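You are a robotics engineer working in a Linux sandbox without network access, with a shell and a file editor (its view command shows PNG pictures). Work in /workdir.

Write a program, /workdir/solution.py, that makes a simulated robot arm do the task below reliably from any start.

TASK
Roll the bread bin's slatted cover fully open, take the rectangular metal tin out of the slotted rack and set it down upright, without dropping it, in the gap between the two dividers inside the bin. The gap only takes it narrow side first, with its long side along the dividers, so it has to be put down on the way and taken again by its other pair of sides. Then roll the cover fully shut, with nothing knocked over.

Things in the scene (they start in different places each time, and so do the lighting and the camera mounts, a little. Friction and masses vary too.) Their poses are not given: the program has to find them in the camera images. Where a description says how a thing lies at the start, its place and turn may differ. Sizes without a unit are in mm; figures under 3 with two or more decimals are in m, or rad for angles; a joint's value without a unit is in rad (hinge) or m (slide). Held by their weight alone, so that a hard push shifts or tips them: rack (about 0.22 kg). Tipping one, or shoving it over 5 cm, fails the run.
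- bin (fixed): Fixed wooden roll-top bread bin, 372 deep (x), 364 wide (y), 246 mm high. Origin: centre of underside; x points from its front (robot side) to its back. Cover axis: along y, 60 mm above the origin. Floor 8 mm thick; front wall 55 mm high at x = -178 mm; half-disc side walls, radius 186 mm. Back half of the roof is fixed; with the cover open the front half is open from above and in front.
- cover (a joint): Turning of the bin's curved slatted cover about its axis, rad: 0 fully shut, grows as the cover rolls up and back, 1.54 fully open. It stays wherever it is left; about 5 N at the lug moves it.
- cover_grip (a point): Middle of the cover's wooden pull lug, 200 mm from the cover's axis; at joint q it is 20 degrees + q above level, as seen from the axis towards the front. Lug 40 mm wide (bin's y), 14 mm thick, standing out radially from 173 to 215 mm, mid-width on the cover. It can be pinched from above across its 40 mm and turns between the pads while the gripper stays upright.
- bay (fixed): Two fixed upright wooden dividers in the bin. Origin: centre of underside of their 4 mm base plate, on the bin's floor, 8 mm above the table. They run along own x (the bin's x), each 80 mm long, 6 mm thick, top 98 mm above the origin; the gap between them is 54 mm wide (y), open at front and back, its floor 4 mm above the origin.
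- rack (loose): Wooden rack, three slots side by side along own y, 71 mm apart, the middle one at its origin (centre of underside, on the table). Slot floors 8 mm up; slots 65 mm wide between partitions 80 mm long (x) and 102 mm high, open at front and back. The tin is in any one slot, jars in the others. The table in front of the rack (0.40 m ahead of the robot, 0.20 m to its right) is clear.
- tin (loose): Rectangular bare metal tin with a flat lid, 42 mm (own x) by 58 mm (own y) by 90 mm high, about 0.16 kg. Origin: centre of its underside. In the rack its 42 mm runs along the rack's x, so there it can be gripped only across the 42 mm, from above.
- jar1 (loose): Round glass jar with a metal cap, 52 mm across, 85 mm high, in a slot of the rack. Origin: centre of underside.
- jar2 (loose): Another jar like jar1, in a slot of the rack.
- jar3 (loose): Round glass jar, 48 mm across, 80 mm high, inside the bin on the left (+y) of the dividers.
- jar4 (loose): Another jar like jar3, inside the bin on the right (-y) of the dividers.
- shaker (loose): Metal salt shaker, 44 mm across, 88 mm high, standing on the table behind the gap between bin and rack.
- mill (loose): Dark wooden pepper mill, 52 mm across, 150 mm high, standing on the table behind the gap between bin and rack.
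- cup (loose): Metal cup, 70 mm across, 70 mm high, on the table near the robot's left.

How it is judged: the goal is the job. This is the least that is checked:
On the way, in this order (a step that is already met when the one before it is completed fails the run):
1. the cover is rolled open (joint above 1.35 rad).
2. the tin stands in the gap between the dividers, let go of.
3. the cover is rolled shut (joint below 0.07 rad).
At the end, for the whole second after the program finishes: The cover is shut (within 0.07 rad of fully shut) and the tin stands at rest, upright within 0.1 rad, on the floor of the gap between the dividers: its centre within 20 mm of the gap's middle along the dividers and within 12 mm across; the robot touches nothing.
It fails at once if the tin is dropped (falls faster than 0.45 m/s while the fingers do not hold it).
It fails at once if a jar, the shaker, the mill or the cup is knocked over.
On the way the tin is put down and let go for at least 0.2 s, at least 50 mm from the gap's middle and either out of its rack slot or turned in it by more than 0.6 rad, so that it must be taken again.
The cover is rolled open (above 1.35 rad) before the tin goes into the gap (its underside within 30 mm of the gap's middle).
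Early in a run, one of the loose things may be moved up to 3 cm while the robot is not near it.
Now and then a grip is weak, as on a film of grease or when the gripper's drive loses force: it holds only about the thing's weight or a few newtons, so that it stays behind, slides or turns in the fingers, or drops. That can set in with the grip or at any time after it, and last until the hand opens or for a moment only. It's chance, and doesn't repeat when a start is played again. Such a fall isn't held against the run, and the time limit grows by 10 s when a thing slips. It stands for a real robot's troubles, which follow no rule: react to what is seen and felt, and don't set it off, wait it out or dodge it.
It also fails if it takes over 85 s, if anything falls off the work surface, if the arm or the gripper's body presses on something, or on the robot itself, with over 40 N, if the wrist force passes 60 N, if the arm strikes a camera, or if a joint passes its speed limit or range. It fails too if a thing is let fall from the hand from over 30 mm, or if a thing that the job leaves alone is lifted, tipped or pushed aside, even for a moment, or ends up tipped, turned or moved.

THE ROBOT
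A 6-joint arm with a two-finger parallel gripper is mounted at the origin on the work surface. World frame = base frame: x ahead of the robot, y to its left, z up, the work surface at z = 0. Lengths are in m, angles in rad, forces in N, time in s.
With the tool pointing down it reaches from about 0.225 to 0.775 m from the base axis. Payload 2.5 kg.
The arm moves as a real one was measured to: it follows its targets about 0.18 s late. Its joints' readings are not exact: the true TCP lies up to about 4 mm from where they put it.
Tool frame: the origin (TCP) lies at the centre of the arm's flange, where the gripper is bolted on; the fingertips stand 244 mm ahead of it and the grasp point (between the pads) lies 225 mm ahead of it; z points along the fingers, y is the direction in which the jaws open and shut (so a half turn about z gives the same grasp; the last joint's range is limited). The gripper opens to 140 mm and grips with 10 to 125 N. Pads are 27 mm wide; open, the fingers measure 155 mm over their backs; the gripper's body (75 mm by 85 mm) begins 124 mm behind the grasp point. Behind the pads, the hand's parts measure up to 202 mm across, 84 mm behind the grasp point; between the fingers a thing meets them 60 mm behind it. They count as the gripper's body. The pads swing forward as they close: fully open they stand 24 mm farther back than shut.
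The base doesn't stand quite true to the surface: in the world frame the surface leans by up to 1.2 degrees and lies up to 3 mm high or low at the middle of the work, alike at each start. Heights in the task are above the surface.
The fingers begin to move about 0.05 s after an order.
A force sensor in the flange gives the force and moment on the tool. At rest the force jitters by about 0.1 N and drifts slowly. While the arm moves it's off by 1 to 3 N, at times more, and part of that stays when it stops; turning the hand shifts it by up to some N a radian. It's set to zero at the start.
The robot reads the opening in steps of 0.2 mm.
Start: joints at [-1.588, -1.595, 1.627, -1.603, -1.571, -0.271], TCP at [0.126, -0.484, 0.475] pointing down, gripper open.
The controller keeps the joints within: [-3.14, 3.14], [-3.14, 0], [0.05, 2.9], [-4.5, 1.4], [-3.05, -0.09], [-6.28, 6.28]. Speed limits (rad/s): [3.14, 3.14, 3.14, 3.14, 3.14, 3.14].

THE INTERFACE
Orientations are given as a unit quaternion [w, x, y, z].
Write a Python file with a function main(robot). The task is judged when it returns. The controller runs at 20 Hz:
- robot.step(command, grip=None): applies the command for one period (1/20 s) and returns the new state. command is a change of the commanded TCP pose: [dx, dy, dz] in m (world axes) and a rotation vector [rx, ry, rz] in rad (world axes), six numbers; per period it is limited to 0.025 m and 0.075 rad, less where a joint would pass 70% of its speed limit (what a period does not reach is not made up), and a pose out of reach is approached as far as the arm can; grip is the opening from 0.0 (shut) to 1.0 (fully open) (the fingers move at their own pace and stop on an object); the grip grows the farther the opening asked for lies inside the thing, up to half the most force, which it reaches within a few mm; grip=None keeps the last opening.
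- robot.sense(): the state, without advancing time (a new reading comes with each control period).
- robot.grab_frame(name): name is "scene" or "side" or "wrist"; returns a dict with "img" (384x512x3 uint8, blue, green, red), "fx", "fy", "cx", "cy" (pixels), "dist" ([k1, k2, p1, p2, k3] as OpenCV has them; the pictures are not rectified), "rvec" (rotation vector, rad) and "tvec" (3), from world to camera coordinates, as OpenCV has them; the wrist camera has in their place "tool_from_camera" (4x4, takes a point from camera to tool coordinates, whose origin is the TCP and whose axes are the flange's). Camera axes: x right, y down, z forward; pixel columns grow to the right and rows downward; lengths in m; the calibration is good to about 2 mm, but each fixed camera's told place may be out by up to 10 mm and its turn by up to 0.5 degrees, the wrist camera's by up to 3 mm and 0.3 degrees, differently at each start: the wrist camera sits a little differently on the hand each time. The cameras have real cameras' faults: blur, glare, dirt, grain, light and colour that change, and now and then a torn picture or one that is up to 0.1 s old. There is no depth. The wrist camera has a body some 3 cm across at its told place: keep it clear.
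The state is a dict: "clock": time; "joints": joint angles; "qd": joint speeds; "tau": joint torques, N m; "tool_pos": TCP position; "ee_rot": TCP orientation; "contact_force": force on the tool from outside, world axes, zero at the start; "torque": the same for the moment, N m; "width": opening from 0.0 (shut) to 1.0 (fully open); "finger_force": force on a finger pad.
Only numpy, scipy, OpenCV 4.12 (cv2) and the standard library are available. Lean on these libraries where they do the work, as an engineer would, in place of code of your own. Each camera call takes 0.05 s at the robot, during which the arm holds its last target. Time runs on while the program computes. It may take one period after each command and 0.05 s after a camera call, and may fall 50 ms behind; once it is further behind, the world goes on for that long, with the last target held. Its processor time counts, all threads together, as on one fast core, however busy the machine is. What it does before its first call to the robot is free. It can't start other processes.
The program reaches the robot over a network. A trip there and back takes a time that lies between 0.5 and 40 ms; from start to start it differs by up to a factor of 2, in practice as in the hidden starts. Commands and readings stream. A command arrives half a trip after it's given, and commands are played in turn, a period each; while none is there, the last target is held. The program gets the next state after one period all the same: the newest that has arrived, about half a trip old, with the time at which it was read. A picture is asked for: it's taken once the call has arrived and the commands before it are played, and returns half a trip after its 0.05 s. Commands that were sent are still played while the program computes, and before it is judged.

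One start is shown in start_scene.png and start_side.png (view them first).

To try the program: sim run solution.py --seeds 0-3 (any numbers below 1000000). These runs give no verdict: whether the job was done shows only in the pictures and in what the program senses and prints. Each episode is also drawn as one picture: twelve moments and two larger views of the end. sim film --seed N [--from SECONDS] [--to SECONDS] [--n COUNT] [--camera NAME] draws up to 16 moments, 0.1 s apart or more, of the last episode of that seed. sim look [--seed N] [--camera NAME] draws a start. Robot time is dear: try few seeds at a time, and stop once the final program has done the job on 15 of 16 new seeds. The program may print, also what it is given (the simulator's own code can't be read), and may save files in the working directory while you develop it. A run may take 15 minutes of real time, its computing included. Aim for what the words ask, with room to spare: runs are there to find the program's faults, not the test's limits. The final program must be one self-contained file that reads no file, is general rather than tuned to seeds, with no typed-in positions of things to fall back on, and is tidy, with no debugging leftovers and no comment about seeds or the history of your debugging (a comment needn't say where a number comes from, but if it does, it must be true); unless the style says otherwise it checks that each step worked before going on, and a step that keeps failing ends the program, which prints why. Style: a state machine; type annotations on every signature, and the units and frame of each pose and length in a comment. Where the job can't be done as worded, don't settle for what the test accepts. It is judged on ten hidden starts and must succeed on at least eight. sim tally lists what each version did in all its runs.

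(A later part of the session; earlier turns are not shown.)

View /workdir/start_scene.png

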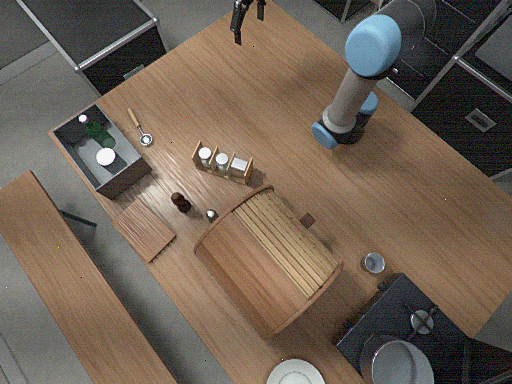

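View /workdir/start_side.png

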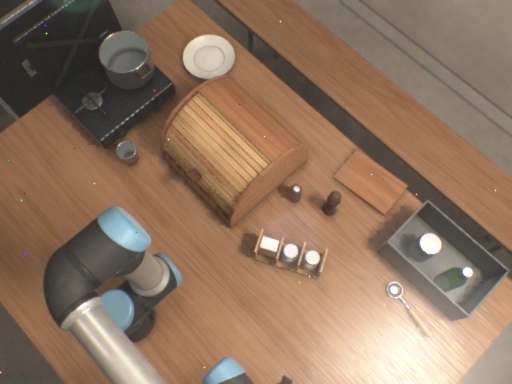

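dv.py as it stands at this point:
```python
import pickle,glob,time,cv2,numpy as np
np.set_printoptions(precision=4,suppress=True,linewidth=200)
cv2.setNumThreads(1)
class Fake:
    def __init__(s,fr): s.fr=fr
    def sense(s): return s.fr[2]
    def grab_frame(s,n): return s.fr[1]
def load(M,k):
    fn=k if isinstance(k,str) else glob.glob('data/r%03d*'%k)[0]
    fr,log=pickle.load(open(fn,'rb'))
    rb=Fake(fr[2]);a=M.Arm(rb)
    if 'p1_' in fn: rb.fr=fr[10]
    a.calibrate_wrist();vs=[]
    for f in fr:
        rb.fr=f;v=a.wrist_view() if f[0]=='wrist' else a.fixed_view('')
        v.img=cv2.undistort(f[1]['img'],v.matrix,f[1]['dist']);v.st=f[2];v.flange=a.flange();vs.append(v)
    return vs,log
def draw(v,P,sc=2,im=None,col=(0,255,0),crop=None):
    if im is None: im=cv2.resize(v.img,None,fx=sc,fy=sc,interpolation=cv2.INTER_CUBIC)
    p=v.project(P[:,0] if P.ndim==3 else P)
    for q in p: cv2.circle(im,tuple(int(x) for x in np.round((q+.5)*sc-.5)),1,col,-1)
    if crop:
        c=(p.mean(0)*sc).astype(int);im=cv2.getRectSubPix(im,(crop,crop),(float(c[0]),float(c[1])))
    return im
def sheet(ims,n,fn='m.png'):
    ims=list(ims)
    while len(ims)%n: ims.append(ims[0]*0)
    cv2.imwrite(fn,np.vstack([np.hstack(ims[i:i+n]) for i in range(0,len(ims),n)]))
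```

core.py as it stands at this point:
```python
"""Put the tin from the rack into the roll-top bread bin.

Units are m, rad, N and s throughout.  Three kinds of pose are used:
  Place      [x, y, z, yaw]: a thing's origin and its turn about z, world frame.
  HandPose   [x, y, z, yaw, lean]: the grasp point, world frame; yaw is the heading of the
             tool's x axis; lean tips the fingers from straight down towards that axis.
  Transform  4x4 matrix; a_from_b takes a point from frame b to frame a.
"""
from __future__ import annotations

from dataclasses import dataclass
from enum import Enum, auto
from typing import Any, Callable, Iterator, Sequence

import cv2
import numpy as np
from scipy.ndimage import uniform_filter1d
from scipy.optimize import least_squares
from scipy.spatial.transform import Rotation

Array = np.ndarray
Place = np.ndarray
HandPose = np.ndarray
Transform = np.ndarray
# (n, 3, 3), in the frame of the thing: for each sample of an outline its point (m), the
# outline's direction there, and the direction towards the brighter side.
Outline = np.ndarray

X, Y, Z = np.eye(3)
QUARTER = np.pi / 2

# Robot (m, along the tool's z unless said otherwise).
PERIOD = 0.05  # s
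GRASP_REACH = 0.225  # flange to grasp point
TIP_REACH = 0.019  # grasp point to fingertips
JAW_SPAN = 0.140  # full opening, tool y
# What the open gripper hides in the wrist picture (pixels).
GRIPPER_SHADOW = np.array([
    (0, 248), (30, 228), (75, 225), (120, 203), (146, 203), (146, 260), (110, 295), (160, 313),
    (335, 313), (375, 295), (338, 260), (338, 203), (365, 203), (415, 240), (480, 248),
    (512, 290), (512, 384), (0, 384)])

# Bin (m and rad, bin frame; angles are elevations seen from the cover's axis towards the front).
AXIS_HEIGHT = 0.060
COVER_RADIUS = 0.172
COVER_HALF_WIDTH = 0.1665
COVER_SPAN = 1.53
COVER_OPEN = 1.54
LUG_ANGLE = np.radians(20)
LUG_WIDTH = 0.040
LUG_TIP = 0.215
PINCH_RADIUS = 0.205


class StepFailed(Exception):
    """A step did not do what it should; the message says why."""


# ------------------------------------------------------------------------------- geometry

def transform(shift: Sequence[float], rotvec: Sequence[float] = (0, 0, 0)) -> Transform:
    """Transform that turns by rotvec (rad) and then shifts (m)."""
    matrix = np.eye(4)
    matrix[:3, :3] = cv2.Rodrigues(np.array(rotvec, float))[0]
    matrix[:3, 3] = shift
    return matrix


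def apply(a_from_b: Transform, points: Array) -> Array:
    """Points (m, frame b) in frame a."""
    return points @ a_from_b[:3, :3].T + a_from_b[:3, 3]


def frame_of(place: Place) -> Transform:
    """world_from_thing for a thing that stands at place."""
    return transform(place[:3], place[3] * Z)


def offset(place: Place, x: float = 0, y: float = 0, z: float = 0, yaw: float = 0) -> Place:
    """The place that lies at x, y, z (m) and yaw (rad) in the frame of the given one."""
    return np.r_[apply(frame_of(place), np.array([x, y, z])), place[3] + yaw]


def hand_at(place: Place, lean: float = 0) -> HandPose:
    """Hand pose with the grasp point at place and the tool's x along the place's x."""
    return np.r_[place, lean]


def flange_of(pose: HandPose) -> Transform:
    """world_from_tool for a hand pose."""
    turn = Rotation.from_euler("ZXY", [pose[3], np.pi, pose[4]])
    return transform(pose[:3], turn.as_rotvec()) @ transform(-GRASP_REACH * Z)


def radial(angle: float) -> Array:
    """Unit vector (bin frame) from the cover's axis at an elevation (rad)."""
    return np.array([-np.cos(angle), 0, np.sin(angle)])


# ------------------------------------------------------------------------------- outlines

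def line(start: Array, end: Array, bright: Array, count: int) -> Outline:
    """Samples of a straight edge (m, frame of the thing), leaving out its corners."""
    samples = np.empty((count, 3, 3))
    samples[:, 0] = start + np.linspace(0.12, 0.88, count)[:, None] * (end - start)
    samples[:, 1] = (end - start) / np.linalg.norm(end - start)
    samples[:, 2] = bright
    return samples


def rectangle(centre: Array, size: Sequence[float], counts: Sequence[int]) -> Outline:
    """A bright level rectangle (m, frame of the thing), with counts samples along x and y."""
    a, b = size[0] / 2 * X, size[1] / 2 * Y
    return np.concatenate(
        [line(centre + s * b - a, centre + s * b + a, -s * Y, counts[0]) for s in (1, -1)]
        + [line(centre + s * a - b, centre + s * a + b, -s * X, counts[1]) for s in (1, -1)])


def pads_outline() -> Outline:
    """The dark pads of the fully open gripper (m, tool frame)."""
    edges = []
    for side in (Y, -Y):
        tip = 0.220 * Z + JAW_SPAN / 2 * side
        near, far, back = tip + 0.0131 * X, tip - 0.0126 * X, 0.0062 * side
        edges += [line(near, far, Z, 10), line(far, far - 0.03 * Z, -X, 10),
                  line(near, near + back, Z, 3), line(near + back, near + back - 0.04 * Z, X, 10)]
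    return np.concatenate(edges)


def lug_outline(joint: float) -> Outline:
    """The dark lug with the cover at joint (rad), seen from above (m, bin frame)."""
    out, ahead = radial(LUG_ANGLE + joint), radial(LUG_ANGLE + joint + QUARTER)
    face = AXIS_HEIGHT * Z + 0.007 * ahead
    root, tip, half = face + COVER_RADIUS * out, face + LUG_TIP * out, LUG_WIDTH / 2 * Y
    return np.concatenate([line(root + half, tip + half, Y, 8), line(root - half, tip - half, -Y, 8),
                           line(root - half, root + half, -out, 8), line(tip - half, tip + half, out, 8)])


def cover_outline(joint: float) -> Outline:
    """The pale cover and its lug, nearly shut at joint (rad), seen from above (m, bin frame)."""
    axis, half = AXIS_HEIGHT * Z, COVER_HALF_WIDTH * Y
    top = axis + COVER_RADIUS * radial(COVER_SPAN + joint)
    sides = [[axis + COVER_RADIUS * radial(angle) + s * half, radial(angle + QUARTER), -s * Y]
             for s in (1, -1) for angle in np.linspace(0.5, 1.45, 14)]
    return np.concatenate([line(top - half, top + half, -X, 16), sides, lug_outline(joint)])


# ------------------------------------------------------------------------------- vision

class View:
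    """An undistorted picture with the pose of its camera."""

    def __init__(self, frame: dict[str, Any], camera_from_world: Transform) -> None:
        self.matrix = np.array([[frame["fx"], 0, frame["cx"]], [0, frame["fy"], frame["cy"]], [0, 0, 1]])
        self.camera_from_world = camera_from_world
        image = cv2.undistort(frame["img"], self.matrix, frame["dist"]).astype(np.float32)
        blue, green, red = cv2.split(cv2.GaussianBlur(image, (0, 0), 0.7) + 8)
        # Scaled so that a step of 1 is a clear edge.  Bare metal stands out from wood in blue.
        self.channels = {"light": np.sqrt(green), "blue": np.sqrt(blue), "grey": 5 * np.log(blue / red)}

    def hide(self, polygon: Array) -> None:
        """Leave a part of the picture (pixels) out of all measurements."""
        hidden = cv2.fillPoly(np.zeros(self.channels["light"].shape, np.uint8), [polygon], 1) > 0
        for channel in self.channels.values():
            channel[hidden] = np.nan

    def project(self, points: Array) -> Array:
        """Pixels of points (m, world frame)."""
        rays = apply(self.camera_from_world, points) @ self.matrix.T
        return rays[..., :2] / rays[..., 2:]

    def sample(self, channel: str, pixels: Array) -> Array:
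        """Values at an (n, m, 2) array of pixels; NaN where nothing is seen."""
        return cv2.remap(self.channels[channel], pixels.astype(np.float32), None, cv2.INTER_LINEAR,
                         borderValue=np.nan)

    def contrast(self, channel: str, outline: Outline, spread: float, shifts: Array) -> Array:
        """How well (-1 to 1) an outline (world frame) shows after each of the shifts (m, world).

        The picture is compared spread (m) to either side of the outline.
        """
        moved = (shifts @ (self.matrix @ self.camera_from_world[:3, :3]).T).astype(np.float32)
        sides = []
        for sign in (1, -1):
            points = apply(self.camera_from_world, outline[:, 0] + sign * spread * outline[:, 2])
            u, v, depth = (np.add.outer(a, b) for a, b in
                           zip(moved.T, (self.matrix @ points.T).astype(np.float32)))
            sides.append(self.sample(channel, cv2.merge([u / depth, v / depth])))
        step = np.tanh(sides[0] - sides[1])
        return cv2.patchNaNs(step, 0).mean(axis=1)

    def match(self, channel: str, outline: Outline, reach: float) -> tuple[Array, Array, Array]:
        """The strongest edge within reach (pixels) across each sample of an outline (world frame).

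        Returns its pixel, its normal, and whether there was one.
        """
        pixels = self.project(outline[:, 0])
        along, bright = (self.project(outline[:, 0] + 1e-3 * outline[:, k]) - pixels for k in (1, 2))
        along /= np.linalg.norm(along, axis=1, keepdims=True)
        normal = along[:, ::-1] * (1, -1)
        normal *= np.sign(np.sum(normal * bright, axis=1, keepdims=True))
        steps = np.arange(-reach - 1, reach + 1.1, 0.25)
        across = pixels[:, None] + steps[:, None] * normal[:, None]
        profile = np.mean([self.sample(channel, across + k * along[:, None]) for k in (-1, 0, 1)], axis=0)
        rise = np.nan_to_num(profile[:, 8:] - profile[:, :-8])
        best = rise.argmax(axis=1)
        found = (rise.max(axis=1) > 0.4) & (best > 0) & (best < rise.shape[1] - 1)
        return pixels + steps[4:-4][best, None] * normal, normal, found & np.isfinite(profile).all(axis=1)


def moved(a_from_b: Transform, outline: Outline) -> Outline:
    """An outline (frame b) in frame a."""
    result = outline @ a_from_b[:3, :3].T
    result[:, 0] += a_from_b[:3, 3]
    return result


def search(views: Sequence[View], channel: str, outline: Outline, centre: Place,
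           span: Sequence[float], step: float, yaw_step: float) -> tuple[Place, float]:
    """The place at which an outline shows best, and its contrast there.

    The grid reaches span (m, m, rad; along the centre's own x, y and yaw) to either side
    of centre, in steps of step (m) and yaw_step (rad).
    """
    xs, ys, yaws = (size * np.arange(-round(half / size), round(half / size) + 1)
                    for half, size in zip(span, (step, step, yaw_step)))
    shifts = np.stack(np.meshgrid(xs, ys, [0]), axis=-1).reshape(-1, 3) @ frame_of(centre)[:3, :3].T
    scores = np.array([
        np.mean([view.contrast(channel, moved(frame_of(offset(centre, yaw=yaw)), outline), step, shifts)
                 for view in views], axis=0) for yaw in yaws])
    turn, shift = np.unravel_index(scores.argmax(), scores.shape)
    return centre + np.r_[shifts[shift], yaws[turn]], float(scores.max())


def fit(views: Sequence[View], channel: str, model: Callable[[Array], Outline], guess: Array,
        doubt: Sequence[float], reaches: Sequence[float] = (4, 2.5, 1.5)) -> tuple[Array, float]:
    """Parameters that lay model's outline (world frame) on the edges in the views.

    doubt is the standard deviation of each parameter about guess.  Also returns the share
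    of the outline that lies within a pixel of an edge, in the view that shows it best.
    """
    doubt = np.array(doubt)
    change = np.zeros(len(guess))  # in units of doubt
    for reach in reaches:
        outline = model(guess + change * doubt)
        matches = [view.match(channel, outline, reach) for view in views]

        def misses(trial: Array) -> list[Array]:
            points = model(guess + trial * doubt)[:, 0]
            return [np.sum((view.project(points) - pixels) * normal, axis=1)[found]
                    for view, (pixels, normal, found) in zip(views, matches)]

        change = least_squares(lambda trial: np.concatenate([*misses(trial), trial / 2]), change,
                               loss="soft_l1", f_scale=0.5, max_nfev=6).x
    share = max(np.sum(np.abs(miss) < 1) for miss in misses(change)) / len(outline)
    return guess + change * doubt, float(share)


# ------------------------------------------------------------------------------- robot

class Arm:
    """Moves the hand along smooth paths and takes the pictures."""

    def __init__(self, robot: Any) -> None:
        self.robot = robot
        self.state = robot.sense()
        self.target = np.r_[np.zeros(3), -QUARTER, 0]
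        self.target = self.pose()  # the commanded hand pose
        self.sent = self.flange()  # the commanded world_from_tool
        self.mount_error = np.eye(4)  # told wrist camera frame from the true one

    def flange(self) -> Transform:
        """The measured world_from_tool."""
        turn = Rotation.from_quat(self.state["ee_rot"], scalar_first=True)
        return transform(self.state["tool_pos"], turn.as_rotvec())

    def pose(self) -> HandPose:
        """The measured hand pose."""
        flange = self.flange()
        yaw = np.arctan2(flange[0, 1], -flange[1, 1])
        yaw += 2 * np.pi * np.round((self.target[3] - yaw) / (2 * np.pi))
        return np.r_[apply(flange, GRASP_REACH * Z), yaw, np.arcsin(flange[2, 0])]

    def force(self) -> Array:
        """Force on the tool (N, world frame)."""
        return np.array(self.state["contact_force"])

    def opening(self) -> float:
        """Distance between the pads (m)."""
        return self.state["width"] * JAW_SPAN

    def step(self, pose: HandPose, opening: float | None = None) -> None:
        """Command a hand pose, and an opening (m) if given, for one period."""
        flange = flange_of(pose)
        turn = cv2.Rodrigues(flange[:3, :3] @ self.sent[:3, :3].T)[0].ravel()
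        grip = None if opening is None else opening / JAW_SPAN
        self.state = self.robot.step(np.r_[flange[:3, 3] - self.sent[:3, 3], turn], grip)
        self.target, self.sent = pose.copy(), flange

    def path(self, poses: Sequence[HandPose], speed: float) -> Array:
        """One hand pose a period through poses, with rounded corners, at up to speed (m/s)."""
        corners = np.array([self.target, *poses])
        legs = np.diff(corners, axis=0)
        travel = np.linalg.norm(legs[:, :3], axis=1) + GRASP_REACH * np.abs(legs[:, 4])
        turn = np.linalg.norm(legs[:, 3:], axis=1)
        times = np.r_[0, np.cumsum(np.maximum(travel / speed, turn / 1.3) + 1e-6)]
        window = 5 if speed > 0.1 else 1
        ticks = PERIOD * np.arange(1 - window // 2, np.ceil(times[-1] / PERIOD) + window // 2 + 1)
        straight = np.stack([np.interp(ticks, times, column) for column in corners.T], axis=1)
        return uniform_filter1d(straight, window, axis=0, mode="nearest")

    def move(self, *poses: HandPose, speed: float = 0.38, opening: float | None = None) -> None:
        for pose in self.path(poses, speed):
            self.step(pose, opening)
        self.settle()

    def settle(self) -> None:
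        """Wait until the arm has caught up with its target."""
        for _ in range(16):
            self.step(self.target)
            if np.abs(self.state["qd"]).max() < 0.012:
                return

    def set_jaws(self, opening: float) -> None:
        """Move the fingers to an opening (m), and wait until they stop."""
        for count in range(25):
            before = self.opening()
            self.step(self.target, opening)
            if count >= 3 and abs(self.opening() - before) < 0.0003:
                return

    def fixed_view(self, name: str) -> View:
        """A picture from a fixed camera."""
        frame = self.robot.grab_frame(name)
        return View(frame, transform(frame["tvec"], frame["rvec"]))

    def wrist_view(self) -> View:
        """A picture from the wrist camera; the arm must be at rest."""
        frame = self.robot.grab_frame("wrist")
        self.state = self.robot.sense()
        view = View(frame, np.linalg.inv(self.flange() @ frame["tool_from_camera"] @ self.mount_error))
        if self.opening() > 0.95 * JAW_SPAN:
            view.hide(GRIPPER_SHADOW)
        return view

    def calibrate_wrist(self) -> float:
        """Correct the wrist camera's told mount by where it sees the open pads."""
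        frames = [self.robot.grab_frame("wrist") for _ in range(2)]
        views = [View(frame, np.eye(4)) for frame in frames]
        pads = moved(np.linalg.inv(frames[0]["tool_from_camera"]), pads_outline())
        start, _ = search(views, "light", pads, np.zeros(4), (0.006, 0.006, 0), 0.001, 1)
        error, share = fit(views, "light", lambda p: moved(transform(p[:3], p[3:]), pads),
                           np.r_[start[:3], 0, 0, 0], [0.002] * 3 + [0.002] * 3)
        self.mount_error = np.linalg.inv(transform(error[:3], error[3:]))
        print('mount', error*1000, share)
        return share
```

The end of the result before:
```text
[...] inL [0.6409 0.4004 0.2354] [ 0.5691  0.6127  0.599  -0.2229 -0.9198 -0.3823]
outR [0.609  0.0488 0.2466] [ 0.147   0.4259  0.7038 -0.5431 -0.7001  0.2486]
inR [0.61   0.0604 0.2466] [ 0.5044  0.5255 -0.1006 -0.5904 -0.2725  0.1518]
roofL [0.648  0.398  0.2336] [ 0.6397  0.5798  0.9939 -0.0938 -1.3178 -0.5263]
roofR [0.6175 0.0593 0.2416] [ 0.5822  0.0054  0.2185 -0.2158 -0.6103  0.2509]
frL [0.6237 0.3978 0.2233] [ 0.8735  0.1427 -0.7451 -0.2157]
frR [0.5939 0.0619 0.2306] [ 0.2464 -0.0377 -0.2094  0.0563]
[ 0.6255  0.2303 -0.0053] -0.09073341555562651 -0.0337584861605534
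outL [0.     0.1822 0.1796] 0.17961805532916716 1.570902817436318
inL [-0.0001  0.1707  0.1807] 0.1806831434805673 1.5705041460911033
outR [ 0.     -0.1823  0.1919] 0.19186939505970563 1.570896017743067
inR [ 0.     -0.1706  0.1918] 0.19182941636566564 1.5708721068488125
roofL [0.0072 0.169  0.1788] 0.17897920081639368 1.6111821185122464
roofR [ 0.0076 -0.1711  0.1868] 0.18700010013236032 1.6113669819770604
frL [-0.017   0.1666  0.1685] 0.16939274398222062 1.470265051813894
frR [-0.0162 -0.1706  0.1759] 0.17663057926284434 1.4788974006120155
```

```bash
cd /workdir; cat > t9.py <<'E'
import core as M
from core import *
from dv import *
D=[(4,(4,5),(.6275,.229,-.004,-.09,.084))]
f=sorted(glob.glob('data/p1_*'))
D+=[(f[0],(14,12,8),(0.6455,0.1374,0.0014,-0.09,0.0388)),(f[1],(14,12,8),(0.6808,0.1278,0.003,0.1258,0.05)),(f[2],(14,12,8),(0.6549,0.1832,0.0003,-0.0484,0.0449))]
v=load(M,4)[0][4]
# slat profile
B=frame_of(np.array(D[0][2]));an=np.arange(.3,1.65,.002)
def prof(v,x):
    B=frame_of(np.array(x));P=np.array([[.06*Z+.173*radial(a)+y*Y for y in np.linspace(-.06,.06,30)] for a in an])
    p=np.nanmean(v.sample('light',v.project(apply(B,P))),1)
    from scipy.signal import find_peaks
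    return an[find_peaks(-p,prominence=1)[0]]-x[4]
for k,idx,x in D:
    vs=load(M,k)[0]
    for i in idx[:2]: print(prof(vs[i],x))
E
python3 t9.py 2>&1 | grep -v -i warn
```

```text
  p=np.nanmean(v.sample('light',v.project(apply(B,P))),1)
mount [ 0.0363  2.5441 -0.5338  0.6162 -0.6611  2.0863] 1.0
mount [ 0.0363  2.5441 -0.5338  0.6162 -0.6611  2.0863] 1.0
[0.55  0.856 0.982 1.104 1.228 1.352 1.476 1.526]
[0.57  0.736 0.818 0.86  0.986 1.108 1.232]
mount [-1.1423 -0.108   0.8395 -0.4867  0.2693 -0.5082] 0.9393939393939394
[0.7052 0.8352 0.9612 1.0852 1.2072 1.3292 1.4532 1.5432]
[0.5872 0.7132 0.8372 0.9612 1.0852 1.2072 1.3312 1.4552 1.5532]
mount [-3.0582  2.4078 -1.1559  0.7743 -0.9491 -4.0229] 0.9848484848484849
[0.786 0.914 1.042 1.166 1.288 1.41  1.53 ]
[0.542 0.67  0.794 0.92  1.044 1.166 1.288 1.408]
mount [-0.4196 -1.6337 -1.0086  0.2976  0.1146  3.0936] 0.8636363636363636
[0.7871 0.9171 1.0431 1.1671 1.2911 1.4151 1.5331]
[0.6731 0.7991 0.9231 1.0491 1.1711 1.2931 1.4191]
```

```bash
cd /workdir; cat > t10.py <<'E'
import core as M
from core import *
from dv import *
f=sorted(glob.glob('data/p1_*'))
D=[(4,(4,5),(.6275,.229,-.004,-.09,.078)),(f[0],(14,12,8),(0.642,0.1374,-0.002,-0.09,0.012)),(f[1],(14,12,8),(0.674,0.1278,-0.002,0.1258,0.105)),(f[2],(14,12,8),(0.648,0.1832,-0.002,-0.0484,0.1))]
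def cov(q,g):
    r,hw,ph,dl,tip,rr,ra=g;ax=.06*Z;E=[]
    for k in range(6,12):
        for s in(1,-1):
            a=q+ph+k*dl+s*.006;c=ax+r*radial(a);E.append(line(c-.17*Y,c+.17*Y,s*radial(a+QUARTER),6))
    E.append([[ax+r*radial(q+ph+(k+d)*dl)+s*hw*Y,radial(q+(k+d)*dl+QUARTER),-s*Y] for s in(1,-1) for k in range(4,11) for d in(.35,.65)])
    out,ah=radial(LUG_ANGLE+q),radial(LUG_ANGLE+q+QUARTER);fc=ax+.007*ah;root,t,h=fc+r*out,fc+.215*out,.02*Y
    E+=[line(root+h,t+h,Y,8),line(root-h,t-h,-Y,8),line(root-h,root+h,-out,8)]
    t=ax+tip*out+.0*ah;E.append(line(t-h,t+h,out,8))
    return np.concatenate(E)
g0=np.array([.173,.168,0,.1235,.215,.183,1.611])
ims=[]
for k,idx,x in D:
    vs=load(M,k)[0];V=[vs[i] for i in idx]
    mod=lambda p:moved(transform(p[:3],(p[5],p[6],0))@transform((0,0,0),p[3]*Z),cov(p[4],p[7:]))
    for vv in(V,V[:1]):
      p,sh=fit(vv,'light',mod,np.r_[x,0,0,g0],[.01,.01,.01,.03,.05,.03,1e-5,1e-5,1e-5,1e-5,1e-5,1e-5,1e-5,1e-5],(5,4,2.5,1.5,1.5));print(p[:7],sh)
    p,sh=fit(V,'light',mod,p,[.01,.01,.01,.03,.05,.03,1e-5,.005,.005,.03,.002,.005,1e-5,1e-5],(2.5,1.5,1.5));print(p,sh)
    ims+=[draw(v,mod(p)) for v in V[:2]]
sheet(ims[:2]+ims[4:6],2)
E
python3 t10.py
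```

View /workdir/m.png

```text
mount [ 0.0363  2.5441 -0.5338  0.6162 -0.6611  2.0863] 1.0
[ 0.6267  0.2263 -0.0044 -0.0868  0.085  -0.0117 -0.    ] 0.8409090909090909
[ 0.6269  0.2252 -0.0063 -0.0873  0.0805 -0.0152  0.    ] 0.9242424242424242
[ 0.6284  0.2247 -0.0031 -0.0891  0.0614 -0.0187  0.      0.1737  0.1666  0.018   0.1229  0.2148  0.183   1.611 ] 0.946969696969697
mount [-1.1423 -0.108   0.8395 -0.4867  0.2693 -0.5082] 0.9393939393939394
[ 0.6456  0.1358  0.0002 -0.0875  0.0134 -0.0243  0.    ] 0.8636363636363636
[ 0.643   0.137  -0.0036 -0.0894  0.025  -0.0104  0.    ] 0.8181818181818182
[ 0.6454  0.1362 -0.0001 -0.0886  0.0205 -0.0159  0.      0.1745  0.1661  0.0103  0.122   0.215   0.183   1.611 ] 0.8939393939393939
mount [-3.0582  2.4078 -1.1559  0.7743 -0.9491 -4.0229] 0.9848484848484849
[ 0.679   0.1226  0.0004  0.1152  0.1168 -0.025   0.    ] 0.7348484848484849
[ 0.6762  0.1225 -0.003   0.1153  0.1325 -0.0196  0.    ] 0.9242424242424242
[ 0.6767  0.1229  0.0029  0.1143  0.1243 -0.0207  0.      0.1722  0.1658  0.0097  0.1228  0.2127  0.183   1.611 ] 0.9696969696969697
mount [-0.4196 -1.6337 -1.0086  0.2976  0.1146  3.0936] 0.8636363636363636
[ 0.6525  0.1787 -0.0012 -0.0393  0.1173 -0.0382  0.    ] 0.7878787878787878
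[ 0.65    0.1832 -0.0051 -0.0407  0.1295 -0.0061  0.    ] 0.8939393939393939
[ 0.6517  0.1815  0.0021 -0.0404  0.108  -0.0153  0.      0.1722  0.1652  0.0143  0.1231  0.2129  0.183   1.611 ] 0.9621212121212122
```

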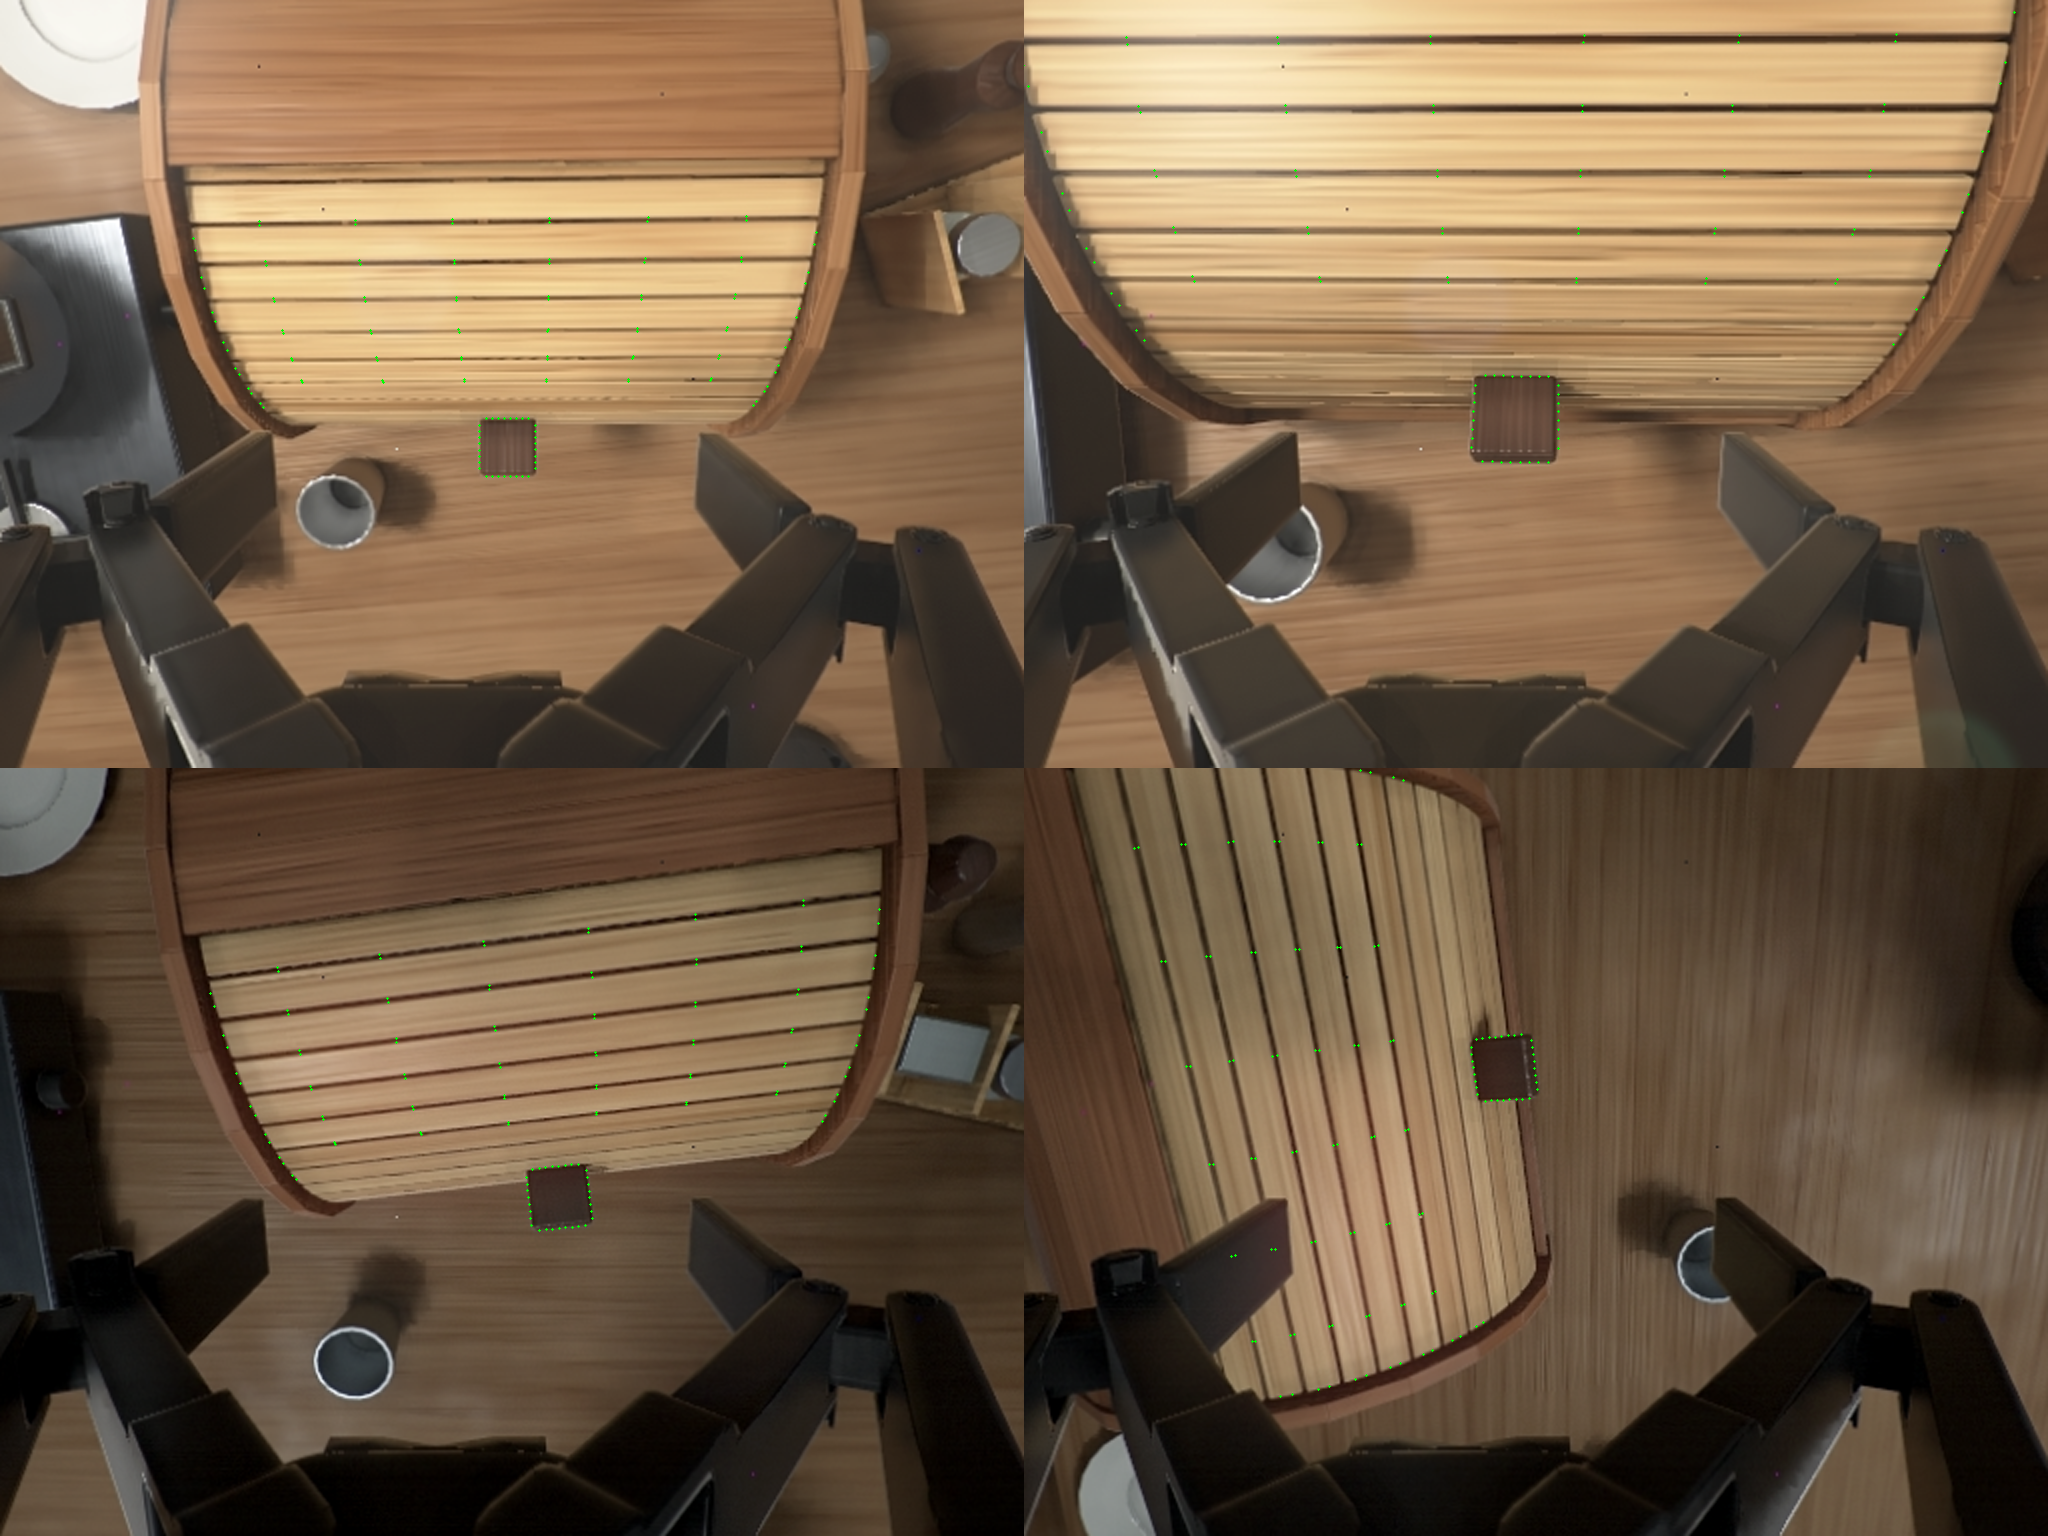

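```bash
cd /workdir; cat > e2.py <<'E'

def main(robot):
    a=Arm(robot);P=[]
    for xy in[(.2,-.45),(.42,-.4),(.40,-.2),(.27,-.15),(.3,.03)]:
        a.move(np.r_[a.target[:2],max(.05,a.target[2]),-QUARTER,0],np.r_[xy,.05,-QUARTER,0],np.r_[xy,.019+.0064+.006*(xy[0]-.42)-.018*(xy[1]+.2),-QUARTER,0],opening=0)
        f0=a.force()
        for i in range(80):
            a.step(a.target-[0,0,.00015,0,0])
            if (a.force()-f0)[2]>2.5: break
        P.append((*xy,a.pose()[2]-.019));print(P[-1],a.force()-f0)
        a.step(a.target+[0,0,.003,0,0])
    P=np.array(P);A=np.c_[np.ones(5),P[:,:2]];c=np.linalg.lstsq(A,P[:,2])[0];print(c,A@c-P[:,2])
E
cat core.py e2.py > dev.py; sim run dev.py --seeds 3,6
```

```text
seed 3: stopped at 7.02 s: the arm or the gripper's body pressed on something with over 40 N (gripper body on rack_c1) (7.02 s)
  peaks (forces smoothed over 0.04 s; joint_speed as a share of its limit): {'wrist_N': 32.78, 'joint_speed': 0.3}
  printed:
    (0.2, -0.45, np.float64(0.004752768152564247)) [0.00435683 1.24276775 3.61851628]
    (0.42, -0.4, np.float64(0.005687695528656018)) [-0.09723322  1.12566111  4.76908212]
seed 6: ran (16.0 s)
  peaks (forces smoothed over 0.04 s; joint_speed as a share of its limit): {'wrist_N': 7.26, 'joint_speed': 0.39}
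  printed:
    (0.2, -0.45, np.float64(0.004750203597277864)) [1.15862353 0.95416323 3.37736451]
    (0.42, -0.4, np.float64(0.005688896183773318)) [-0.32259203  2.67199385  4.27013909]
    (0.4, -0.2, np.float64(0.002222021489711474)) [-1.45434572  2.13358591  4.60787541]
    (0.27, -0.15, np.float64(0.0005110060400946477)) [-0.84847475  1.23306109  4.09949942]
    (0.3, 0.03, np.float64(-0.002117664095304988)) [-0.90109982  0.74181996  2.88146949]
    [-0.00394909  0.00761404 -0.0159774 ] [ 1.33513513e-05 -4.91220044e-05  6.99909244e-05 -7.68944066e-06
     -2.65308306e-05]
seed 3 drawn, picture: /workdir/pics/film_7_3.png
seed 6 drawn, picture: /workdir/pics/film_7_6.png
2 run
```

```bash
cd /workdir; python3 - <<'E'
s=open('core.py').read()
s=s.replace('''JAW_SPAN = 0.140  # full opening, tool y
''','''JAW_SPAN = 0.140  # full opening, tool y
# Calibration of the installation, from touching the table with the fingertips: the table's
# height under the base (m) and its turn (rotation vector, rad), in the robot's world frame.
TABLE_HEIGHT = -0.0039
TABLE_LEAN = (-0.0160, -0.0076, 0.0)
''')
s=s.replace('''def frame_of(''','''WORLD_FROM_TABLE = transform(TABLE_HEIGHT * Z, TABLE_LEAN)
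TABLE_FROM_WORLD = np.linalg.inv(WORLD_FROM_TABLE)


def frame_of(''')
s=s.replace('''return transform(self.state["tool_pos"], turn.as_rotvec())''','''return TABLE_FROM_WORLD @ transform(self.state["tool_pos"], turn.as_rotvec())''')
s=s.replace('''transform(frame["tvec"], frame["rvec"]))''','''transform(frame["tvec"], frame["rvec"]) @ WORLD_FROM_TABLE)''')
open('core.py','w').write(s)
E
cat > t11.py <<'E'
import core as M
from core import *
from dv import *
def boards(ys,h): return np.concatenate([rectangle(h*Z+y*Y,(.08,.006),(8,1)) for y in ys])
RACK=boards(.071*np.array([-1.5,-.5,.5,1.5]),.102);BAY=boards((-.03,.03),.098)
def lids():
    E=[]
    for y in(-.071,0,.071):
        for a in np.arange(10)*np.pi/5:
            d=np.array([np.cos(a),np.sin(a),0]);E.append([y*Y+.095*Z+.025*d,np.cross(Z,d),-d])
    return np.array(E)
ims=[]
for fn in sorted(glob.glob('data/p1_*')):
    vs=load(M,fn)[0];t=time.process_time()
    p,sc=search([vs[2]],'grey',lids(),np.array([.54,-.2,0,0]),(.12,.12,.7),.008,.1);print(p,sc)
    print('fixed',search(vs[:2],'grey',lids(),np.array([.54,-.2,0,0]),(.15,.15,.7),.008,.1))
    p,sc=search([vs[4]],'light',RACK,p,(.018,.018,.15),.002,.02);print(p,sc)
    for V in([vs[2]],[vs[4]],[vs[6]],[vs[2],vs[4]]):
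        r,sh=fit(V,'light',lambda p:moved(frame_of(p),RACK),p,[.004,.004,.003,.03],(2.5,1.5,1.5));print(r,sh)
    c=[search([vs[4]],'blue',rectangle(.09*Z,(.04,.056),(8,10)),offset(r,0,y,.008),(.035,.006,.2),.002,.05) for y in(-.071,0,.071)];print([x[1] for x in c])
    tn=max(c,key=lambda x:x[1])[0]
    for V in([vs[2]],[vs[4]],[vs[2],vs[4]]):
        mod=lambda p:moved(frame_of(p),rectangle(.09*Z,p[4:],(8,10)))
        q,sh=fit(V,'blue',mod,np.r_[tn,.04,.056],[.004,.004,.0003,.05,.003,.003],(2.5,1.5,1.5));print(q,sh,apply(np.linalg.inv(frame_of(r)),q[:3]))
    print(time.process_time()-t)
    ims.append(draw(vs[4],np.r_[mod(q),moved(frame_of(r),RACK)],3,crop=700))
vs=load(M,4)[0];b=np.array([.6284,.2247,0,-.089])
for i in(9,10):
    p,sc=search([vs[i]],'light',BAY,offset(b,-.1,0,.008),(.05,.12,0),.002,1);print(p,sc)
    r,sh=fit([vs[i]],'light',lambda p:moved(frame_of(p),BAY),p,[.004,.004,.002,.01],(2.5,1.5,1.5));print(r,sh,apply(np.linalg.inv(frame_of(b)),r[:3]))
ims.append(draw(vs[10],moved(frame_of(r),BAY),3,crop=700))
sheet(ims,2)
E
python3 t11.py
```

View /workdir/m.png

```text
mount [-1.1423 -0.108   0.8395 -0.4867  0.2693 -0.5082] 0.9393939393939394
[ 0.588 -0.2    0.    -0.1  ] 0.7304002642631531
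fixed (array([ 0.58, -0.2 ,  0.  , -0.1 ]), 0.9128135442733765)
[ 0.592  -0.2004  0.     -0.06  ] 0.8840157389640808
[ 0.5912 -0.1995 -0.0028 -0.0474] 0.6527777777777778
[ 0.5941 -0.1998 -0.0026 -0.0356] 0.9027777777777778
[ 0.5939 -0.2003 -0.0024 -0.0419] 0.3611111111111111
[ 0.5941 -0.1998 -0.0026 -0.0347] 0.9166666666666666
[0.5971521735191345, 0.9984538555145264, 0.6069453358650208]
[ 0.5947 -0.1996  0.0054 -0.0592  0.0399  0.055 ] 0.9722222222222222 [0.0006 0.0002 0.008 ]
[ 0.5945 -0.2     0.0054 -0.0559  0.0401  0.0545] 0.9722222222222222 [ 0.0005 -0.0002  0.008 ]
[ 0.5946 -0.1998  0.0054 -0.057   0.04    0.0547] 1.0 [ 0.0005 -0.      0.008 ]
0.135948167
mount [-3.0582  2.4078 -1.1559  0.7743 -0.9491 -4.0229] 0.9848484848484849
[ 0.572 -0.248  0.    -0.2  ] 0.8133777379989624
fixed (array([ 0.588, -0.248,  0.   , -0.2  ]), 0.7784672379493713)
[ 0.583  -0.2441  0.     -0.2   ] 0.9094423651695251
[ 0.5831 -0.2447 -0.0011 -0.2124] 0.75
[ 0.5835 -0.2449 -0.0016 -0.216 ] 0.9027777777777778
[ 0.5838 -0.2452 -0.001  -0.2254] 0.2777777777777778
[ 0.5835 -0.2448 -0.0015 -0.2163] 0.8888888888888888
[0.5090351104736328, 0.47829070687294006, 0.9970831274986267]
[ 0.5984 -0.1755  0.0065 -0.1758  0.0404  0.0546] 0.6944444444444444 [-0.0003  0.0709  0.008 ]
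[ 0.5988 -0.1758  0.0065 -0.1853  0.0399  0.0544] 1.0 [0.0001 0.0707 0.008 ]
[ 0.5987 -0.1758  0.0064 -0.1829  0.0401  0.0544] 1.0 [0.     0.0707 0.0079]
0.14192765400000007
mount [-0.4196 -1.6337 -1.0086  0.2976  0.1146  3.0936] 0.8636363636363636
[ 0.524 -0.2    0.     0.   ] 0.9669740200042725
fixed (array([ 0.532, -0.2  ,  0.   ,  0.   ]), 0.8542717695236206)
[ 0.528 -0.204  0.     0.   ] 0.7963071465492249
[ 0.5295 -0.2025 -0.0031  0.0165] 0.9166666666666666
[ 0.5293 -0.2026 -0.0034  0.0185] 0.8888888888888888
[ 0.5296 -0.2029 -0.0024  0.0128] 0.6388888888888888
[ 0.5295 -0.2025 -0.0035  0.0179] 0.9027777777777778
[0.6107476949691772, 0.48890814185142517, 0.9999979734420776]
[ 0.5287 -0.1316  0.0045  0.0091  0.04    0.0543] 1.0 [0.0005 0.071  0.008 ]
[ 0.5278 -0.1318  0.0045  0.0065  0.038   0.0549] 1.0 [-0.0004  0.0707  0.008 ]
[ 0.528  -0.1318  0.0047  0.0092  0.0386  0.0545] 1.0 [-0.0002  0.0708  0.0081]
0.14033672200000002
mount [ 0.0363  2.5441 -0.5338  0.6162 -0.6611  2.0863] 1.0
[ 0.5402  0.2486  0.008  -0.089 ] 0.9881719946861267
[ 0.5399  0.2492  0.0062 -0.09  ] 1.0 [-0.0904  0.0165  0.0062]
[ 0.5404  0.2506  0.008  -0.089 ] 0.9951274394989014
[ 0.5411  0.2504  0.0044 -0.0881] 1.0 [-0.0892  0.0178  0.0044]
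```

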